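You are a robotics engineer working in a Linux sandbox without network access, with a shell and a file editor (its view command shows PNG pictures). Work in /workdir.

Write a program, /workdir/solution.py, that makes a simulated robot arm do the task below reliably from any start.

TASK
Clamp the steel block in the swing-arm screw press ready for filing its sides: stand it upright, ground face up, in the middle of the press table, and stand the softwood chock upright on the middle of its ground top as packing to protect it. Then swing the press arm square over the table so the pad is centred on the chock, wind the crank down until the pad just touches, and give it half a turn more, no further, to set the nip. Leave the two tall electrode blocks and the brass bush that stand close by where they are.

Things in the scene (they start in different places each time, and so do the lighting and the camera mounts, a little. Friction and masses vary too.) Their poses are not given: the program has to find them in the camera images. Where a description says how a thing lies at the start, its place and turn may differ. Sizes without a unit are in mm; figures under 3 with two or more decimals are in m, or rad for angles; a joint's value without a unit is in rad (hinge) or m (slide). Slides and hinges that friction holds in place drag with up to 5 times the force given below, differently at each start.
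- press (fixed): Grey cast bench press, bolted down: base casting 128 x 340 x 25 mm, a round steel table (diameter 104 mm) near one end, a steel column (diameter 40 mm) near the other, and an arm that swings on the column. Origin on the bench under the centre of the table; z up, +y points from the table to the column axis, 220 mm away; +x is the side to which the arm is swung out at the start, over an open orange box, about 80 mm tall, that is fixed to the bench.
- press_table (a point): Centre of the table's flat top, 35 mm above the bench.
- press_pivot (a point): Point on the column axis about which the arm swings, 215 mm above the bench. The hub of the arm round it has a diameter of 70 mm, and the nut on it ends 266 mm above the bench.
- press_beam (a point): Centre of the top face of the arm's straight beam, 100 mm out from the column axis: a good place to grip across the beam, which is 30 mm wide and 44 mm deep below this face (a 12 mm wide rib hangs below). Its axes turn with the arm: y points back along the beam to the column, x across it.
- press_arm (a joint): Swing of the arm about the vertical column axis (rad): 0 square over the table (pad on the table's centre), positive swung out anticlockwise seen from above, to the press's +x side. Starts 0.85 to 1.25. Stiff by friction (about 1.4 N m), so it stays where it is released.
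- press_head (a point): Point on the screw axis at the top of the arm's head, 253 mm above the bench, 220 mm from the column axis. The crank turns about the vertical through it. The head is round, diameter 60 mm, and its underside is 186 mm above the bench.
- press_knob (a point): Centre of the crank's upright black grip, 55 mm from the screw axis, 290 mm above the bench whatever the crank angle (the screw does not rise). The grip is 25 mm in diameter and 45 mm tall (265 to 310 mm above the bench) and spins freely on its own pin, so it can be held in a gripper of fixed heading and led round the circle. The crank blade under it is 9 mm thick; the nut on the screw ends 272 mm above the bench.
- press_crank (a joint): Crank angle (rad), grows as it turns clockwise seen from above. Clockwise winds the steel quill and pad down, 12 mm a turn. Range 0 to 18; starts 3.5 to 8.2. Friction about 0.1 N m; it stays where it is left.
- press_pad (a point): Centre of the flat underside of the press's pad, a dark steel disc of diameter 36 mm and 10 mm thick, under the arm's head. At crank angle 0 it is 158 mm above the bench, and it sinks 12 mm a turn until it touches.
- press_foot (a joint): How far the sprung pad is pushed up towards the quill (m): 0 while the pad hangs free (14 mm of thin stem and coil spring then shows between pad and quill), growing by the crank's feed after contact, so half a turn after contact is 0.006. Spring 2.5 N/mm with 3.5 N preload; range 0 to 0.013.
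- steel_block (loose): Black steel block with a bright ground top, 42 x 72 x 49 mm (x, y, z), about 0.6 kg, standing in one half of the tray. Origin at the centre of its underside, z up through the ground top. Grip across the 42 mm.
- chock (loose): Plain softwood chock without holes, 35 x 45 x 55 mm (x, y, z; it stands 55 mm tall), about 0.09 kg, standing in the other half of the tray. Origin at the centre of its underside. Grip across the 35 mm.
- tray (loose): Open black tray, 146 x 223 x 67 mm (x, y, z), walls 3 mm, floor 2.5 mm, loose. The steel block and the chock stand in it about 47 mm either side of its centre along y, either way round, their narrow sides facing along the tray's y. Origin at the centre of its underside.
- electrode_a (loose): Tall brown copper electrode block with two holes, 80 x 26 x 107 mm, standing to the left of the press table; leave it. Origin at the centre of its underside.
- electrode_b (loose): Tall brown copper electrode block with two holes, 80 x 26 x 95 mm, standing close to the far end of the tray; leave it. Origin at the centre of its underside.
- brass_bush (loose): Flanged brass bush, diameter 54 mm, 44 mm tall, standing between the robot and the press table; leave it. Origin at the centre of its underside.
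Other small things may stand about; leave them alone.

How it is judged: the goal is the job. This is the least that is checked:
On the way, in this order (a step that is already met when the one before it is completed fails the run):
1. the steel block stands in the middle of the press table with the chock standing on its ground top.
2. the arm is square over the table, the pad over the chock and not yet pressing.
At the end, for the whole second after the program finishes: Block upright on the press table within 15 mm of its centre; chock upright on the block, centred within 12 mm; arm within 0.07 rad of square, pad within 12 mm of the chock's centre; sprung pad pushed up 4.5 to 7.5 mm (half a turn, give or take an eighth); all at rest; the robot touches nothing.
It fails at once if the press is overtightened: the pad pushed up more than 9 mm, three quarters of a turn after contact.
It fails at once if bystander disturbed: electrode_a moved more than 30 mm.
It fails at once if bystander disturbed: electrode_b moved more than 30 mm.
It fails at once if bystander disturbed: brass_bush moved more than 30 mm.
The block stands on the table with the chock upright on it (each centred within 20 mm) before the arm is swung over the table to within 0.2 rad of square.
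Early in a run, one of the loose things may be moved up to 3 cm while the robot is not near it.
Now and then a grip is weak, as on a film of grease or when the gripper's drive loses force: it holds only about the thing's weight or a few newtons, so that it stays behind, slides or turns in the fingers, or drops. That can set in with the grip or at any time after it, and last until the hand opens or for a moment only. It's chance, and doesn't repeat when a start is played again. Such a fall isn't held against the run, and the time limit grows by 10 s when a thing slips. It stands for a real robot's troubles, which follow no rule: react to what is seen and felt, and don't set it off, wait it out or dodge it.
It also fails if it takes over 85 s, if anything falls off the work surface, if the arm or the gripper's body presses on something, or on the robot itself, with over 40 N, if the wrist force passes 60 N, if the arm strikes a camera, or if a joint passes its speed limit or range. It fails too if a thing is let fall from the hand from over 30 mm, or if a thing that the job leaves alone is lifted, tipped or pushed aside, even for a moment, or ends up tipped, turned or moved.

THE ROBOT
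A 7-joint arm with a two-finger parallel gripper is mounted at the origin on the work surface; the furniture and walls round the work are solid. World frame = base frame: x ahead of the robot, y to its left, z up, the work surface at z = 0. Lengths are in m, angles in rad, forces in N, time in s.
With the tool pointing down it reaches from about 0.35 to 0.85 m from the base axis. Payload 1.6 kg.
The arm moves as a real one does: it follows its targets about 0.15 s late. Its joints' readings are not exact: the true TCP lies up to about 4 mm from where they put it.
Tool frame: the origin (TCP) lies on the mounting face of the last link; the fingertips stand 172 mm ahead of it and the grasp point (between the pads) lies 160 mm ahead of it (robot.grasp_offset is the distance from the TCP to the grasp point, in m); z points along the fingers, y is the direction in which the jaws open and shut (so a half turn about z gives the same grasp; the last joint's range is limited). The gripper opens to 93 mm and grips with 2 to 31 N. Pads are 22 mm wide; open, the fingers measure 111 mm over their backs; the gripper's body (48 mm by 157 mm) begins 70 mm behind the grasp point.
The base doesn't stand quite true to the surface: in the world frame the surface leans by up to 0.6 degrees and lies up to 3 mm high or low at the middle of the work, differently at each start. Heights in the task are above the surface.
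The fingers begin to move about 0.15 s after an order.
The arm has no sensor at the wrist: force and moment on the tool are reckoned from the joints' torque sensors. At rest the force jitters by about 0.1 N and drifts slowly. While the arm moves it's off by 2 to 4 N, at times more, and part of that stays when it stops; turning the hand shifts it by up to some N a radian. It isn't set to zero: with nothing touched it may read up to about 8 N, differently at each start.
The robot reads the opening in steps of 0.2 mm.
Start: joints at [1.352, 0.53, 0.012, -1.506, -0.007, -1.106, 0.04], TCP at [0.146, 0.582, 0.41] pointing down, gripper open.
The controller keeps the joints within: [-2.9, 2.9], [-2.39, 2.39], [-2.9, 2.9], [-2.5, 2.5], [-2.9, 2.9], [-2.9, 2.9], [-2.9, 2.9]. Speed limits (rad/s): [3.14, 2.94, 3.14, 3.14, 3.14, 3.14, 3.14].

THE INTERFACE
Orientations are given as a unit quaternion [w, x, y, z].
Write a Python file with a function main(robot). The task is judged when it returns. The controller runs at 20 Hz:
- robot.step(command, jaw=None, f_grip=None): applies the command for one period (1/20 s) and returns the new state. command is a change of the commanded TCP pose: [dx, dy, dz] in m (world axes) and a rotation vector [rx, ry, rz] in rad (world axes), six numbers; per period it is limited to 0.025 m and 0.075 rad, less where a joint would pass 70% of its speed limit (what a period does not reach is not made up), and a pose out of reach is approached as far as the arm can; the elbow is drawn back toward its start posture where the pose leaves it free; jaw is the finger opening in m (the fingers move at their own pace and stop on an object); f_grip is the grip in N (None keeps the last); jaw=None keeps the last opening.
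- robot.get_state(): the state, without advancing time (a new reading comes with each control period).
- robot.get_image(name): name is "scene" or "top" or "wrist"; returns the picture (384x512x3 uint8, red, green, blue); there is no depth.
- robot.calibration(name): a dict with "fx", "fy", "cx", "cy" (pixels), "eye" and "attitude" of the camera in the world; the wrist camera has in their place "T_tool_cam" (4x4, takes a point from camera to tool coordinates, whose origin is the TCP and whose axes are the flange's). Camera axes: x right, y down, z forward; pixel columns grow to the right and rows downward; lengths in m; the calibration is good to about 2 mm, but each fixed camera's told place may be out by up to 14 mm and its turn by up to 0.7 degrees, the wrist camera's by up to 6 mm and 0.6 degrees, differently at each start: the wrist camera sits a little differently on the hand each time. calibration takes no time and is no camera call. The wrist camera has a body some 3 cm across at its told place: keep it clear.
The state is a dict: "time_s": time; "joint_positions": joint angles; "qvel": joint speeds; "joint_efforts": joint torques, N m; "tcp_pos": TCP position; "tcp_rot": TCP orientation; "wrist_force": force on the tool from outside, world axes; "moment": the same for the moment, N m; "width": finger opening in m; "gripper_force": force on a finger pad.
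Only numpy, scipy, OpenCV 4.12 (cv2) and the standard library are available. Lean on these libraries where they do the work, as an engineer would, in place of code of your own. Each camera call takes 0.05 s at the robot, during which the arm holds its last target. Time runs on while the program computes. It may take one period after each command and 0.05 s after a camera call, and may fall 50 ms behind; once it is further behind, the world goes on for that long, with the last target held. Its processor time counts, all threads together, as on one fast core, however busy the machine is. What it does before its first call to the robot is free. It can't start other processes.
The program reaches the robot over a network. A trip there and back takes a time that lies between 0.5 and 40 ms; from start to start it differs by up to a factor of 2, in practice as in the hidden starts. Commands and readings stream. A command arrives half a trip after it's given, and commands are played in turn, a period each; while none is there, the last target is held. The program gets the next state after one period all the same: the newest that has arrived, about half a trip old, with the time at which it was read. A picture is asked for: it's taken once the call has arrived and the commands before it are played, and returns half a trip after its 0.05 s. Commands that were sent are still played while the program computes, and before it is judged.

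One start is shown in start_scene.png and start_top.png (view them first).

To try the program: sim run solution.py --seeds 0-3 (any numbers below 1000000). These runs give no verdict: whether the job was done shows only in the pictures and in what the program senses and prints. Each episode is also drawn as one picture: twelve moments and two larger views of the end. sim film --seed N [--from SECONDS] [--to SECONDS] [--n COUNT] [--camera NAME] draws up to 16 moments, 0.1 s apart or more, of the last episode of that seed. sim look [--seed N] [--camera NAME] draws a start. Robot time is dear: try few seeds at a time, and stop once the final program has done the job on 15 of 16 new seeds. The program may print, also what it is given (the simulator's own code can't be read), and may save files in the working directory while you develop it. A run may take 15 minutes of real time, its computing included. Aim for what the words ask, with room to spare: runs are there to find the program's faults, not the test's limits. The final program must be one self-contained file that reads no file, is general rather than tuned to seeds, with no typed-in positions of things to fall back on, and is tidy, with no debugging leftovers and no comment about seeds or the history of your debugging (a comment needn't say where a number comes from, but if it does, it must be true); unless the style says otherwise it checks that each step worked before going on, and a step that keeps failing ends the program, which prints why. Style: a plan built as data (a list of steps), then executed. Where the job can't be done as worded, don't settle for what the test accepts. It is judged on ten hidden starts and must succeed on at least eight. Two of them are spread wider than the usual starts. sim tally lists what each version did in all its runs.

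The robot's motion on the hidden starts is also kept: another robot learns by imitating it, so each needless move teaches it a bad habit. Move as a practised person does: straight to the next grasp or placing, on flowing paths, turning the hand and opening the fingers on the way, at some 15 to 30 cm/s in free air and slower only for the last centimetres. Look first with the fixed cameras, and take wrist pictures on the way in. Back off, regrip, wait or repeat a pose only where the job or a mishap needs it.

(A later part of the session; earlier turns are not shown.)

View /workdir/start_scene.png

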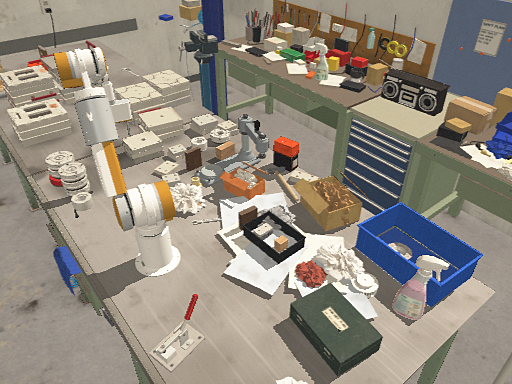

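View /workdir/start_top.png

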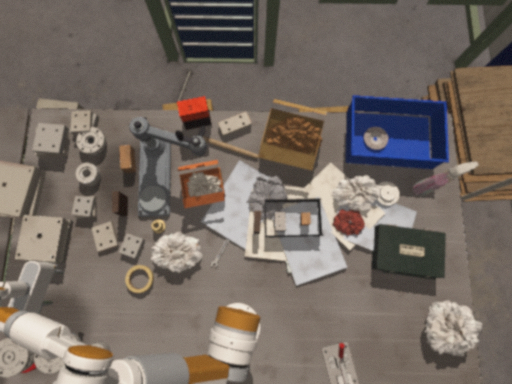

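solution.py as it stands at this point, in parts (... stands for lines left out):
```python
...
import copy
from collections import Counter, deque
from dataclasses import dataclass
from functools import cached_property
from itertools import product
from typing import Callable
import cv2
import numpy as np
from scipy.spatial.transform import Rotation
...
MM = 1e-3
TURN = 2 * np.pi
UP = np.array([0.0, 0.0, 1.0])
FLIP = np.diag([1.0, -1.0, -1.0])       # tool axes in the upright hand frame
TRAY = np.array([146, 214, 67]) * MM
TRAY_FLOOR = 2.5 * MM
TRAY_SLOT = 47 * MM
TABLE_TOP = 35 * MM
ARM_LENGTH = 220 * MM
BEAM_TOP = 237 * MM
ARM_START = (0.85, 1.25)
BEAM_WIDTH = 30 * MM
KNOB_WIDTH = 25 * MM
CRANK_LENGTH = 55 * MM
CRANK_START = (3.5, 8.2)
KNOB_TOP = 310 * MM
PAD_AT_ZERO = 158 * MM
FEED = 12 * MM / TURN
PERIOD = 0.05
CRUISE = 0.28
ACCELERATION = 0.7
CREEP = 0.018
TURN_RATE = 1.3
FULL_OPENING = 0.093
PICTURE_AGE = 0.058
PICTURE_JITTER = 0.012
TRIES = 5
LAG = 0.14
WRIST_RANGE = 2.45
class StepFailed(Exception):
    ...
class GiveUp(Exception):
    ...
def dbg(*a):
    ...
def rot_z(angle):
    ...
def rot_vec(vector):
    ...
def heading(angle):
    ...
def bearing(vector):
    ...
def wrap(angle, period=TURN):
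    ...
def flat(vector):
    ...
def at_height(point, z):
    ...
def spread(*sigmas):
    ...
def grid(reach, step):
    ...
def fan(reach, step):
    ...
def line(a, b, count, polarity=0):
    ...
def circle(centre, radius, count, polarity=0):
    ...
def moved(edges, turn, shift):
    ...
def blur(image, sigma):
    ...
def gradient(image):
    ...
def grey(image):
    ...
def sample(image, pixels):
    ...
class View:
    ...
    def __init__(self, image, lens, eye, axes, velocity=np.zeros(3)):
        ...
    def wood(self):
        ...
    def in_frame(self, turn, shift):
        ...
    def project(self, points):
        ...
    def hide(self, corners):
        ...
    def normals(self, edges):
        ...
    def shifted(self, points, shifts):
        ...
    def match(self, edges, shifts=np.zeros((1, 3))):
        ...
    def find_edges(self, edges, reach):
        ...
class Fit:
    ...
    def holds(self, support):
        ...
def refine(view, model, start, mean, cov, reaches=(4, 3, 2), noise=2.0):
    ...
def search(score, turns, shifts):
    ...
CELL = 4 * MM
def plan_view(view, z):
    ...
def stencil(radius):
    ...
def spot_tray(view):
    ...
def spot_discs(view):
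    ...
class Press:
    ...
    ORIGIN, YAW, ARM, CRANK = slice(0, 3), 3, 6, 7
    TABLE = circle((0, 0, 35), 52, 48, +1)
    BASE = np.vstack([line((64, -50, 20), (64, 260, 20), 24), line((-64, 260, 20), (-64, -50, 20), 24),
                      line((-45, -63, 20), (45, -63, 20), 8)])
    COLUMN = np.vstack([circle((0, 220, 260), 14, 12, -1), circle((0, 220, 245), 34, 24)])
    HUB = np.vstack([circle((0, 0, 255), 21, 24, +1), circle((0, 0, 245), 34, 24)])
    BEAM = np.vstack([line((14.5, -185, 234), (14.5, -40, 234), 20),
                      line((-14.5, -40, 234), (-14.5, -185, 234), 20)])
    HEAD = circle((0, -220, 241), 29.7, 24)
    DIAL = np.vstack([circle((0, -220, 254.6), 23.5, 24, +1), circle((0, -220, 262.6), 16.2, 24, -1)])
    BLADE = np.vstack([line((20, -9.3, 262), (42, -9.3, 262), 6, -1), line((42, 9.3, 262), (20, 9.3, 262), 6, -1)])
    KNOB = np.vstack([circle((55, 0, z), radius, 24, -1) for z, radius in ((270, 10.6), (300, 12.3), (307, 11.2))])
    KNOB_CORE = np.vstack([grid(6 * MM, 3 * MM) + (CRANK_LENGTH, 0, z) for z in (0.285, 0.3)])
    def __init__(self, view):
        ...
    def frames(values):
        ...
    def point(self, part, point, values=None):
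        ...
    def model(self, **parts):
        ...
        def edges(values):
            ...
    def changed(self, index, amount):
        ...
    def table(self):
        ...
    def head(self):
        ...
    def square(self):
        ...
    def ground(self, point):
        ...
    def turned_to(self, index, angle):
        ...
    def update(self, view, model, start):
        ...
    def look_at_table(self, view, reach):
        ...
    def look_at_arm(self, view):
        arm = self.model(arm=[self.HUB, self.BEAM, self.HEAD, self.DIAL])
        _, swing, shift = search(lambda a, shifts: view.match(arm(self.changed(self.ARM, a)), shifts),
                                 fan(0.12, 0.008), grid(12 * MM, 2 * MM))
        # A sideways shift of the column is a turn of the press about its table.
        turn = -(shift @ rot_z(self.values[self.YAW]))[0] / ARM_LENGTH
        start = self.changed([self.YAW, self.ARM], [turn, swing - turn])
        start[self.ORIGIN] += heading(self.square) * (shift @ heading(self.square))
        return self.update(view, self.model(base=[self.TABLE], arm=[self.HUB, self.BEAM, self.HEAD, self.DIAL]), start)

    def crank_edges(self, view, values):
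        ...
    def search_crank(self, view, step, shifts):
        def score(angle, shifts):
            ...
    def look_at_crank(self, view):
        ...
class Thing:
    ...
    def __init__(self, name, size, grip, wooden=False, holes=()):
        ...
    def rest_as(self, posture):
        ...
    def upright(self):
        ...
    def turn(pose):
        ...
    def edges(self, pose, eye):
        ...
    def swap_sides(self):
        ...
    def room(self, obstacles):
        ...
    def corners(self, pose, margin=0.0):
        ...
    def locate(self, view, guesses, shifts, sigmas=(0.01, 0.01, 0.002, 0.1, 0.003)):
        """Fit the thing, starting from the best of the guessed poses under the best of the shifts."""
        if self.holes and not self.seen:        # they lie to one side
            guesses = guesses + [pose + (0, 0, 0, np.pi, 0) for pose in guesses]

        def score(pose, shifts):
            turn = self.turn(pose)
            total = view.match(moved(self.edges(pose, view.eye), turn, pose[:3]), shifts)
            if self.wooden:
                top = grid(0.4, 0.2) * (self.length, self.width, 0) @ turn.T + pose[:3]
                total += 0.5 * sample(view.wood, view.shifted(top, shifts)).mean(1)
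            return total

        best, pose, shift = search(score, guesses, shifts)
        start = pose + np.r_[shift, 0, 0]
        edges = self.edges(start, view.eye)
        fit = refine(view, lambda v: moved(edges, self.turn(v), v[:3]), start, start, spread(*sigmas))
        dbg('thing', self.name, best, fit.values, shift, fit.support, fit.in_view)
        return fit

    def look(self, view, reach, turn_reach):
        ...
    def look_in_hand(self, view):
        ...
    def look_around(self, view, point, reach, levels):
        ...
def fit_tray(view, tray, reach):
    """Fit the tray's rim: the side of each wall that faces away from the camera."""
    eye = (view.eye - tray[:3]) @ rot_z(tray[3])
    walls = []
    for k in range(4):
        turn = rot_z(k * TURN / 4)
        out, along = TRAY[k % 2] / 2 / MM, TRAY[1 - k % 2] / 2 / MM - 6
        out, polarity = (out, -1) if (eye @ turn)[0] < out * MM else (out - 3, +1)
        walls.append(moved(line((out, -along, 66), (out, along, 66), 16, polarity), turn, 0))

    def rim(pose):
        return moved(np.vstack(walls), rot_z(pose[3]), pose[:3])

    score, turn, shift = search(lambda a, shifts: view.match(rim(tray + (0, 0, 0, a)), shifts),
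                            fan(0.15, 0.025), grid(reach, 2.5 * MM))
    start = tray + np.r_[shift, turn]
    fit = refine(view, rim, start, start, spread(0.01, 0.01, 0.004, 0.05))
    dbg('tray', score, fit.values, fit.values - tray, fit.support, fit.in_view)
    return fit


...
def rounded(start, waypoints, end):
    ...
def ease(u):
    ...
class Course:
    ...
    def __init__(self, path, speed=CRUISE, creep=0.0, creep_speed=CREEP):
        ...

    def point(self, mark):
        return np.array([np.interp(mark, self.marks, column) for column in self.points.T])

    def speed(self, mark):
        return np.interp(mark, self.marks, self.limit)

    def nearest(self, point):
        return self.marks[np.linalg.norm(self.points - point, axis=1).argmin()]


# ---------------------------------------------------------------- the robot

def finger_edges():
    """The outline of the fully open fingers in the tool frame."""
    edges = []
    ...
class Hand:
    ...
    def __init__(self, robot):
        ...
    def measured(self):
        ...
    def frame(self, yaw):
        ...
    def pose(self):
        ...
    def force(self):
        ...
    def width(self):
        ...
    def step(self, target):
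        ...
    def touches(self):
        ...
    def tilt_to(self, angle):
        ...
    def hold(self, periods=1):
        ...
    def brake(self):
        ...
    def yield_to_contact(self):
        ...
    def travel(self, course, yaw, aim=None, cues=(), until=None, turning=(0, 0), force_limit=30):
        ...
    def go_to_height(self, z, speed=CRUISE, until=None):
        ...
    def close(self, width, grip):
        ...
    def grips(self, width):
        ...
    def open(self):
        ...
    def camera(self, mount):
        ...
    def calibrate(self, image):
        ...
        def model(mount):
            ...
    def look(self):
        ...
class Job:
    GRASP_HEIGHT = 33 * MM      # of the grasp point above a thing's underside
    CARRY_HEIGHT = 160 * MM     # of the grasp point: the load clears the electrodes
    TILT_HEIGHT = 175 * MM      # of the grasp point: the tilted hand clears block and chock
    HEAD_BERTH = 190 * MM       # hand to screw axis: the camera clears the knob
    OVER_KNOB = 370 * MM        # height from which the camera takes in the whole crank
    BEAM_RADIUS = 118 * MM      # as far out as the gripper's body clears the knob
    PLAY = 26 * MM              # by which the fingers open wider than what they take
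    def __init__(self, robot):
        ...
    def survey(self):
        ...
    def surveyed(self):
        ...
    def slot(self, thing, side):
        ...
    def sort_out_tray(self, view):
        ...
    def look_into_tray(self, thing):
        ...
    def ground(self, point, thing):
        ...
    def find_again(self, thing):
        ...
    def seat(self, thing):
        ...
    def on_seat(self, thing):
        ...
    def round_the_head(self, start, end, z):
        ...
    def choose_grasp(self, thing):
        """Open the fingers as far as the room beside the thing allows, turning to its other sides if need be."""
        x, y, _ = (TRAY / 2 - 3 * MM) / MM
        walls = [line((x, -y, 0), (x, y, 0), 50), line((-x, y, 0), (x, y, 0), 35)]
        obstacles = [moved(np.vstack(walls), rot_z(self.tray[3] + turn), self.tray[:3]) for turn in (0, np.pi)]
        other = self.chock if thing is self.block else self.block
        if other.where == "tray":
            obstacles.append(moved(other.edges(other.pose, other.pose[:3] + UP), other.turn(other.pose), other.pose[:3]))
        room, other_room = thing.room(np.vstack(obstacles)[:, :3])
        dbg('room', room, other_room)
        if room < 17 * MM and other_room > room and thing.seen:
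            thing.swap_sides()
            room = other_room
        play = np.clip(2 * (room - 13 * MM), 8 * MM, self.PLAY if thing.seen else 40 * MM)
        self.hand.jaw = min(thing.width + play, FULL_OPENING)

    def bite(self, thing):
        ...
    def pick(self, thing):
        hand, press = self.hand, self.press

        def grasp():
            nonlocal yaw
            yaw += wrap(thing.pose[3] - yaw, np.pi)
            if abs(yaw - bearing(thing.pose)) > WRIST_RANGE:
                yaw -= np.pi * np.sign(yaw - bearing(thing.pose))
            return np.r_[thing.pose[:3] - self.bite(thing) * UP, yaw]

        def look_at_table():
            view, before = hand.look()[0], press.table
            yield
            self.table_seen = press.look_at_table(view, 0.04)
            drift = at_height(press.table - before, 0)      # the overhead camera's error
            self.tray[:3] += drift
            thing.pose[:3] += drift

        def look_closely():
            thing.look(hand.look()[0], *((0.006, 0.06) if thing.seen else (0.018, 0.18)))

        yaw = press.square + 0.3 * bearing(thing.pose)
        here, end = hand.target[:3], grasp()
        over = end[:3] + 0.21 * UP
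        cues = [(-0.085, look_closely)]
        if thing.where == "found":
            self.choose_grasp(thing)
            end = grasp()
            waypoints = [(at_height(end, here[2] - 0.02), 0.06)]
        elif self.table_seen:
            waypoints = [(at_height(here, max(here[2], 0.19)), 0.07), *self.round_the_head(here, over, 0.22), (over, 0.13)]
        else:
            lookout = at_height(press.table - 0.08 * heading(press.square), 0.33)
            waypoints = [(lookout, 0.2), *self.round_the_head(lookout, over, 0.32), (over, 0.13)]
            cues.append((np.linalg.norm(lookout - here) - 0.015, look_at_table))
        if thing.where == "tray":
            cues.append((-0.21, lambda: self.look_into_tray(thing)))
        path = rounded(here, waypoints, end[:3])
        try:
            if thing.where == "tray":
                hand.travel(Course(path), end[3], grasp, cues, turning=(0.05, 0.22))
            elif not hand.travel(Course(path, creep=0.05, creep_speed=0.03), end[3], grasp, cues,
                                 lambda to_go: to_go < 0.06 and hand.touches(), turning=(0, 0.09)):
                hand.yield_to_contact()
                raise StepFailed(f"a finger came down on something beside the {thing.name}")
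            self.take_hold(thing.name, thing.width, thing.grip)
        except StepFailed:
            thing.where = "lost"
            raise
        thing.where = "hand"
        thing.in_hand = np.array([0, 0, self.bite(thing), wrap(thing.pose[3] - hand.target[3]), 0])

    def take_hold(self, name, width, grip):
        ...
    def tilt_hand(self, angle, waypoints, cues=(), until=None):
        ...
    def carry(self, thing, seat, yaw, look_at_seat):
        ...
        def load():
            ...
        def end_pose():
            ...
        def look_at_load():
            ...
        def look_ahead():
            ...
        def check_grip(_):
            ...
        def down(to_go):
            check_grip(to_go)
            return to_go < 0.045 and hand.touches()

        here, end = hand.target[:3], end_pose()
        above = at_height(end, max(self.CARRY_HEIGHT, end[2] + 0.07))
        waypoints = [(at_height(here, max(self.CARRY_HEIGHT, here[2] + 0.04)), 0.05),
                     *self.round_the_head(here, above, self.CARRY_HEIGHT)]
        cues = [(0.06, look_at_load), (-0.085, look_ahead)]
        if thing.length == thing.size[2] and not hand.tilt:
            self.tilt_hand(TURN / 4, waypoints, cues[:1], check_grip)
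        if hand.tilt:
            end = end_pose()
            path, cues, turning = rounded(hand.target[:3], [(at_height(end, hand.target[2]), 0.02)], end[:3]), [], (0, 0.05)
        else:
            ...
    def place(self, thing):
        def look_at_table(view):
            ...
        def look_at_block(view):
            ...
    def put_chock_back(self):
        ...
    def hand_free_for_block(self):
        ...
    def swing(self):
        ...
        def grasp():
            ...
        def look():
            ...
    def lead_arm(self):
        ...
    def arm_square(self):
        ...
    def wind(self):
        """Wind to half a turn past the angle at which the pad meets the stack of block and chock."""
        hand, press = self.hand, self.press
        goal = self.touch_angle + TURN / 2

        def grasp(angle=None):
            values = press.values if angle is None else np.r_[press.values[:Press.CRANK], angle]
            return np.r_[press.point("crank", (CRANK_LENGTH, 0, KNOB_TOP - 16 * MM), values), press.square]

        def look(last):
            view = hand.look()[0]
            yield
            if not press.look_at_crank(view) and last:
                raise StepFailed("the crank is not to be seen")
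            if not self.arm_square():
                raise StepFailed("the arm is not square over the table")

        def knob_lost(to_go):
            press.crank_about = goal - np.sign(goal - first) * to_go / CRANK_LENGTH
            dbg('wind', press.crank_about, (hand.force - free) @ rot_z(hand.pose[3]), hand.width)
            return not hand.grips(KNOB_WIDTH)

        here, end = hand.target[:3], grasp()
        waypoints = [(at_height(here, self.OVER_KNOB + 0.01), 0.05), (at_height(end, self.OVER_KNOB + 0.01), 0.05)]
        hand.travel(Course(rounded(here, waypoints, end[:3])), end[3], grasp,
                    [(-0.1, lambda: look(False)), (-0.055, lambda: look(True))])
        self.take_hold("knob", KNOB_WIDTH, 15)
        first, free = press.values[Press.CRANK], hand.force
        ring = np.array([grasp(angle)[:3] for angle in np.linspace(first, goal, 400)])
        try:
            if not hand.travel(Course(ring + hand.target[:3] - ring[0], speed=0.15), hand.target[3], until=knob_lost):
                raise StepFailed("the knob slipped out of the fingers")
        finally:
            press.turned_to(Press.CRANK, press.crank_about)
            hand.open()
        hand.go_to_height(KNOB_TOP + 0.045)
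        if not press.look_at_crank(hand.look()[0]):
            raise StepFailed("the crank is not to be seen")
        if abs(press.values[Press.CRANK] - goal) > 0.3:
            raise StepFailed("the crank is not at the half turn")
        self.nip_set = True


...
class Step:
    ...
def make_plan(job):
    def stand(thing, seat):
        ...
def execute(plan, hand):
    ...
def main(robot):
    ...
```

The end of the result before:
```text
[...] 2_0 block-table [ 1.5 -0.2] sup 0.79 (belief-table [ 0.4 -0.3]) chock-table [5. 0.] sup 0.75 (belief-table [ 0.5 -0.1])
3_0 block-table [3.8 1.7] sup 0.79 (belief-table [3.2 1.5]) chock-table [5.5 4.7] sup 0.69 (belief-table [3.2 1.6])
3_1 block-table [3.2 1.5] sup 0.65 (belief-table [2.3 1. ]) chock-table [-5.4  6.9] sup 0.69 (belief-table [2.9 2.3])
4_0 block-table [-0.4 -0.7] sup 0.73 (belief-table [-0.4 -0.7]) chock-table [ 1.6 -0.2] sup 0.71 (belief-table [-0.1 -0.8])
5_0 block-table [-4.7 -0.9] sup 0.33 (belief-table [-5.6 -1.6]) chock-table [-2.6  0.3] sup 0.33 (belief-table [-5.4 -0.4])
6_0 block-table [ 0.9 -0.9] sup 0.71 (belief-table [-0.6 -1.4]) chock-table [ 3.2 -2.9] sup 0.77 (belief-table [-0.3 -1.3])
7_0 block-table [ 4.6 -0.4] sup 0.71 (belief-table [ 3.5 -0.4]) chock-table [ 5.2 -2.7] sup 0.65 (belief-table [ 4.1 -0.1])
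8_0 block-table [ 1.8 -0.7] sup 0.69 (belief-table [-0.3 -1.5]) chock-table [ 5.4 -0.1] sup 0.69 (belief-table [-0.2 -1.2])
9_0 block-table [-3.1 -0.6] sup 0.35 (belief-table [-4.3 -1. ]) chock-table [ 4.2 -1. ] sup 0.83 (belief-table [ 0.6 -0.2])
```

```bash
cd /workdir && cp src.py v4.py && python3 - <<'E'
s=open('src.py').read()
def rep(a,b):
    global s
    assert s.count(a)==1,a
    s=s.replace(a,b)
rep("        best, pose, shift = search(score, guesses, shifts)","        _, pose, shift = search(score, guesses, shifts)")
rep("dbg('thing', self.name, best, fit.values","dbg('thing', self.name, 0, fit.values")
rep("""    score, turn, shift = search(lambda a, shifts: view.match(rim(tray + (0, 0, 0, a)), shifts),
""","""    _, turn, shift = search(lambda a, shifts: view.match(rim(tray + (0, 0, 0, a)), shifts),
""")
rep("dbg('tray', score, fit.values","dbg('tray', fit.values")
rep("first, free = press.values[Press.CRANK], hand.force","first = press.values[Press.CRANK]")
rep("dbg('wind', press.crank_about, (hand.force - free) @ rot_z(hand.pose[3]), hand.width)","dbg('wind', press.crank_about, hand.force, hand.width)")
rep("""            obstacles.append(moved(other.edges(other.pose, other.pose[:3] + UP), other.turn(other.pose), other.pose[:3]))
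""","""            top = other.pose[:3]
            obstacles.append(moved(other.edges(other.pose, top + UP), other.turn(other.pose), top))
""")
rep("""            waypoints = [(at_height(here, max(here[2], 0.19)), 0.07), *self.round_the_head(here, over, 0.22), (over, 0.13)]
""","""            waypoints = [(at_height(here, max(here[2], 0.19)), 0.07), *self.round_the_head(here, over, 0.22),
                         (over, 0.13)]
""")
rep("""            path, cues, turning = rounded(hand.target[:3], [(at_height(end, hand.target[2]), 0.02)], end[:3]), [], (0, 0.05)
""","""            path = rounded(hand.target[:3], [(at_height(end, hand.target[2]), 0.02)], end[:3])
            cues, turning = [], (0, 0.05)
""")
rep("""        return (f"the block stands {flat(block - press.table) / MM:.1f} mm and the chock "
                f"{flat(chock - block) / MM:.1f} mm off centre, the arm is {press.values[Press.ARM]:.3f} rad from "
                f"square, and the crank is {(press.values[Press.CRANK] - self.touch_angle) / TURN:.2f} turns past contact")
""","""        nip = (press.values[Press.CRANK] - self.touch_angle) / TURN
        return (f"the block stands {flat(block - press.table) / MM:.1f} mm and the chock "
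                f"{flat(chock - block) / MM:.1f} mm off centre, the arm is {abs(press.values[Press.ARM]):.3f} rad "
                f"from square, and the crank is {nip:.2f} turns past the reckoned contact")
""")
rep("""        return self.update(view, self.model(base=[self.TABLE], arm=[self.HUB, self.BEAM, self.HEAD, self.DIAL]), start)
""","""        return self.update(view, self.model(base=[self.TABLE], arm=parts), start)
""")
rep("""        arm = self.model(arm=[self.HUB, self.BEAM, self.HEAD, self.DIAL])
""","""        parts = [self.HUB, self.BEAM, self.HEAD, self.DIAL]
        arm = self.model(arm=parts)
""")
open('src.py','w').write(s)
E
cat > build.py <<'E'
import re
s=open('src.py').read()
s=''.join(l for l in s.splitlines(True) if 'dbg' not in l)
s=re.sub(r'( +)fit = (refine\(.*\))\n\1return fit\n',r'\1return \2\n',s)
open('solution.py','w').write(s)
E
python3 build.py; python3 -m py_compile solution.py; awk 'length>120{print FILENAME": "FNR}' solution.py; (python3 -m pyflakes solution.py || python3 -m flake8 solution.py) 2>&1 | head; wc -l solution.py
python3 - <<'E'
import ast,re
s=open('/workdir/solution.py').read(); t=ast.parse(s)
names=set()
for n in ast.walk(t):
    if isinstance(n,(ast.FunctionDef,ast.ClassDef)): names.add(n.name)
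    if isinstance(n,ast.Name) and isinstance(n.ctx,ast.Store): names.add(n.id)
    if isinstance(n,ast.Attribute) and isinstance(n.ctx,ast.Store): names.add(n.attr)
    if isinstance(n,ast.alias): names.add(n.asname or n.name)
print([n for n in names if len(re.findall(r'\b'+n+r'\b',s))<2])
for f in ast.walk(t):
    if isinstance(f,ast.FunctionDef):
        st={n.id for n in ast.walk(f) if isinstance(n,ast.Name) and isinstance(n.ctx,ast.Store)}|{a.arg for a in f.args.args}
        ld={n.id for n in ast.walk(f) if isinstance(n,ast.Name) and isinstance(n.ctx,ast.Load)}
        if st-ld-{'_','self'}: print(f.name,st-ld)
E
sed -n 55,70p solution.py; tail -8 solution.py
```

```text
1293 solution.py
['main', 'nearest']

class StepFailed(Exception):
    """A step did not have its effect."""


class GiveUp(Exception):
    """The job cannot be carried on."""


# ---------------------------------------------------------------- geometry

def rot_z(angle):
    c, s = np.cos(angle), np.sin(angle)
    return np.array([[c, -s, 0], [s, c, 0], [0, 0, 1.0]])


            print(f"Could not {step.name}: {failure}.")
    return True


def main(robot):
    job = Job(robot)
    if execute(make_plan(job), job.hand):
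        print(f"Done: {job.summary()}.")
```

```bash
cd /workdir && python3 - <<'E'
s=open('src.py').read()
a='''
    def nearest(self, point):
        return self.marks[np.linalg.norm(self.points - point, axis=1).argmin()]
'''
assert a in s
open('src.py','w').write(s.replace(a,''))
E
python3 build.py; sim run solution.py --seeds 100-103
```

```text
seed 100: ran (31.76 s, 0.33 s of it while the program computed)
  peaks (forces smoothed over 0.04 s; joint_speed as a share of its limit): {'wrist_N': 17.33, 'joint_speed': 0.44}
  printed:
    Done: the block stands 7.3 mm and the chock 1.8 mm off centre, the arm is 0.005 rad from square, and the crank is 0.50 turns past the reckoned contact.
seed 101: ran (32.29 s, 0.33 s of it while the program computed)
  peaks (forces smoothed over 0.04 s; joint_speed as a share of its limit): {'wrist_N': 15.25, 'joint_speed': 0.44}
  printed:
    Done: the block stands 5.1 mm and the chock 1.5 mm off centre, the arm is 0.008 rad from square, and the crank is 0.50 turns past the reckoned contact.
seed 102: ran (33.2 s, 0.23 s of it while the program computed)
  peaks (forces smoothed over 0.04 s; joint_speed as a share of its limit): {'wrist_N': 17.18, 'joint_speed': 0.45}
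  printed:
    Done: the block stands 2.1 mm and the chock 1.9 mm off centre, the arm is 0.007 rad from square, and the crank is 0.49 turns past the reckoned contact.
seed 103: ran (32.46 s, 0.29 s of it while the program computed)
  peaks (forces smoothed over 0.04 s; joint_speed as a share of its limit): {'wrist_N': 16.28, 'joint_speed': 0.45}
  printed:
    Done: the block stands 2.0 mm and the chock 1.0 mm off centre, the arm is 0.001 rad from square, and the crank is 0.49 turns past the reckoned contact.
seed 100 drawn, picture: /workdir/pics/film_49_100.png
seed 101 drawn, picture: /workdir/pics/film_49_101.png
seed 102 drawn, picture: /workdir/pics/film_49_102.png
seed 103 drawn, picture: /workdir/pics/film_49_103.png
4 run
```

View /workdir/pics/film_49_100.png

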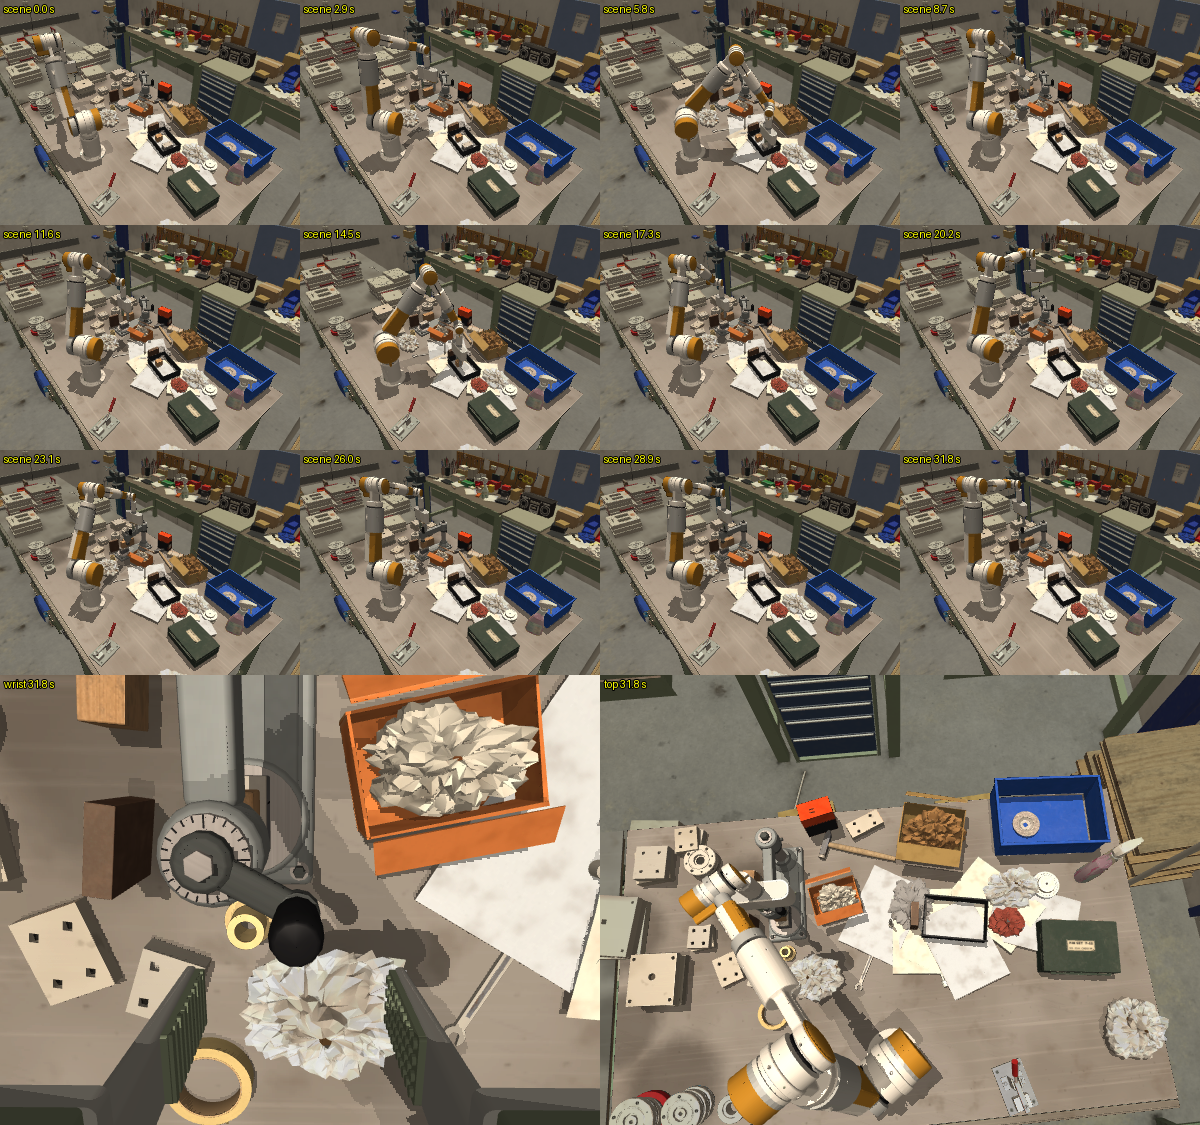

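```bash
cd /workdir && sim film --seed 100 --from 9.6 --to 11.1 --n 6 --camera wrist; sim film --seed 100 --from 17.4 --to 20.4 --n 12 --camera wrist
```

```text
picture: /workdir/pics/part_3_100.png
picture: /workdir/pics/part_4_100.png
```

View /workdir/pics/part_3_100.png

View /workdir/pics/part_4_100.png

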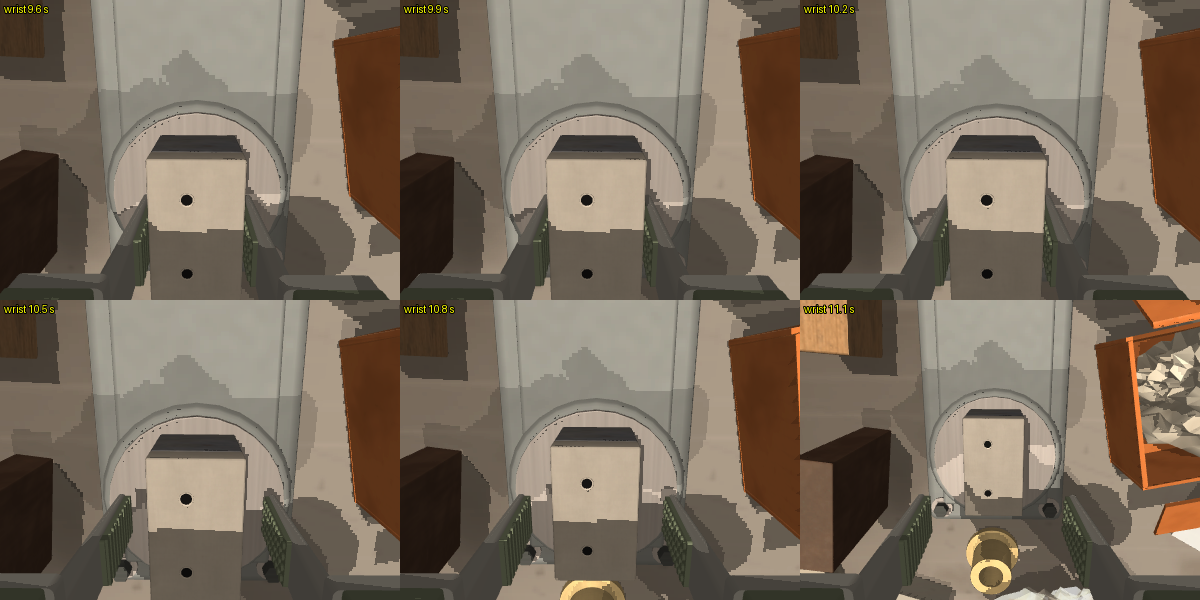

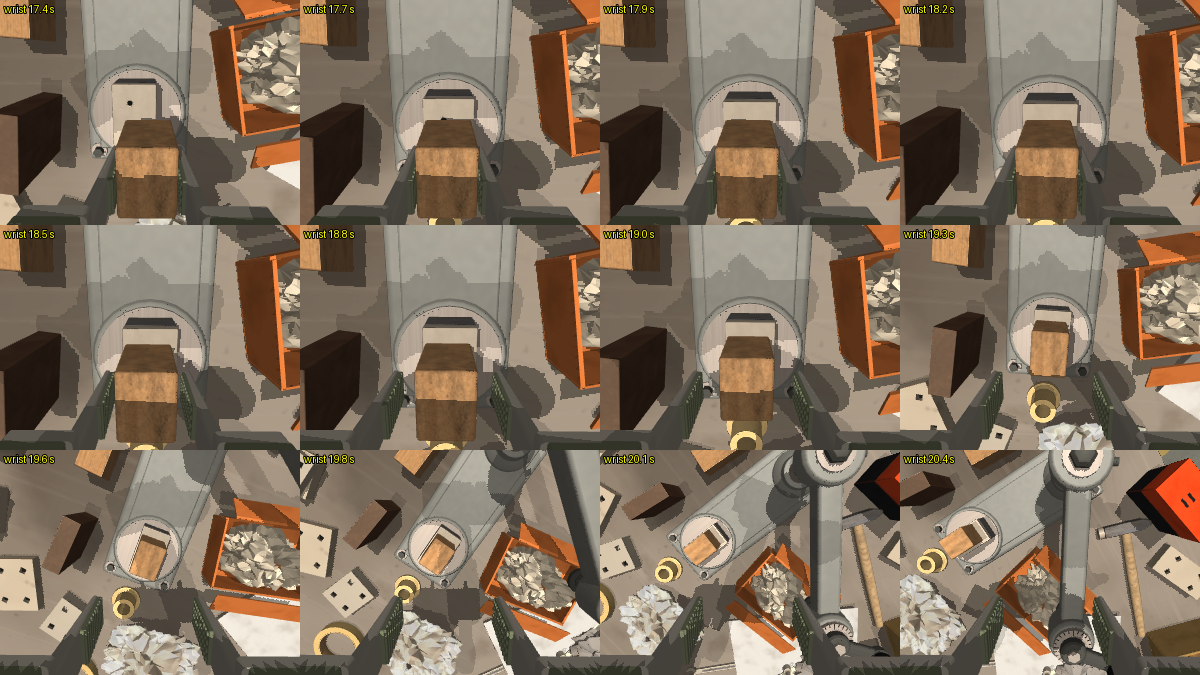

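```bash
cd /workdir && cat > t9.py <<'E'
import glob,numpy as np,src,show,cv2
from src import *
I=[]
for s in ['3_0','7_0','11_1','5_0','9_0','15_0','16_0','8_0']:
    R=show.rec(s); L=R['log']
    k=[i for i,l in enumerate(L) if l[1]=='touch'][0]
    P=[l for l in L if l[1]=='press']
    pre=[l for l in L[:k] if l[1]=='press']
    print(s,[np.round(l[2][:3]*1e3,1) for l in P[:4]],np.round(P[-1][2][:3]*1e3,1),'touch',np.round(L[k][2]*1e3,1), 'mount',np.round([l for l in L if l[1]=='mount'][-1][2],1))
    pv=pre[-1][2]
    lks=[[x for x in L[:k] if x[1]=='look'][-1],next(x for x in L[k:] if x[1]=='look')]
    for lk in lks:
        im=R['pics'][lk[2]][1]
        v=View(im,R['cal']['wrist'],lk[3],lk[4])
        uv=v.project(moved(Press.TABLE,np.eye(3),pv[:3])[:,:3]); c=uv.mean(0).astype(int)
        big=cv2.resize(im,None,fx=2,fy=2,interpolation=cv2.INTER_CUBIC)
        for p in uv: cv2.circle(big,tuple((p*2+.5).astype(int)),1,(255,0,0),-1)
        big=cv2.copyMakeBorder(big,300,300,300,300,0); x,y=c*2+300
        I.append(big[y-260:y+140,x-250:x+250])
show.sheet(I)
E
python3 t9.py
```

View /workdir/a.png

```text
3_0 [array([452.2, 320.2,  -3.5]), array([454.2, 325.3,  -2.3]), array([450.6, 322.5,  -3.3]), array([451. , 322.1,  -3.6])] [452.3 321.4  -4.9] touch 15000.0 mount [-0.8 -0.8  1.3  0.3  1.6  2.8]
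7_0 [array([479. , 357. ,   0.2]), array([481.6, 357.8,   0.2]), array([476. , 357. ,   1.3]), array([476.7, 355.9,   3.5])] [476.8 355.8   1.5] touch 1000.0 mount [-0.3  0.9  0.2  0.6  1.2  1.9]
11_1 [array([456.1, 334.8,   0.4]), array([454.8, 337.8,   1.9]), array([454.4, 338.1,   0.7]), array([455.7, 337.2,   1.7])] [453.3 338.2  -6.9] touch [ 0.2  0.1 -6.5 -0. ] mount [ 4.2 -2.  -4.1  0.6 -1.3 -0.7]
5_0 [array([489.6, 349.6,  -1.6]), array([487. , 352. ,   0.4]), array([486.9, 352.3,   0.4]), array([486.7, 353.7,   2.4])] [487.  352.9  -0.7] touch 1000.0 mount [-4.4 -1.7 -3.9 -1.3 -0.6 -0.1]
9_0 [array([463.1, 337. ,  -3.7]), array([460.7, 338.8,  -2.8]), array([460.4, 340.2,  -2.5]), array([460.7, 340.7,  -1.9])] [461.  339.4  -4.2] touch 1000.0 mount [-0.3 -2.8 -0.1 -0.5 -0.1  1.4]
15_0 [array([481.5, 338.6,   1. ]), array([481.7, 343.3,   1.9]), array([480.8, 338.6,  -0.9]), array([480.5, 339.7,  -0.6])] [480.  339.   -1.5] touch [ 0.5  0.1 -4.6  0.2] mount [-1.4  4.7  2.   0.6  2.4  1.3]
16_0 [array([477.1, 333. ,  -2.1]), array([475.1, 333.6,  -1.1]), array([475.1, 332.8,  -0.5]), array([476.2, 332.6,  -0.2])] [475.5 332.   -1.2] touch [ 0.5  0.2 -0.5 -0. ] mount [ 2.6  0.6  1.3  0.9 -0.1  0.1]
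8_0 [array([464.3, 329.6,  -2.3]), array([461.3, 330.4,  -1.1]), array([462.9, 329.3,  -0.9]), array([462.8, 330.6,  -2.4])] [462.2 331.3  -3.9] touch 1000.0 mount [ 1.   1.7 -0.6  0.4 -0.6 -1.3]
```

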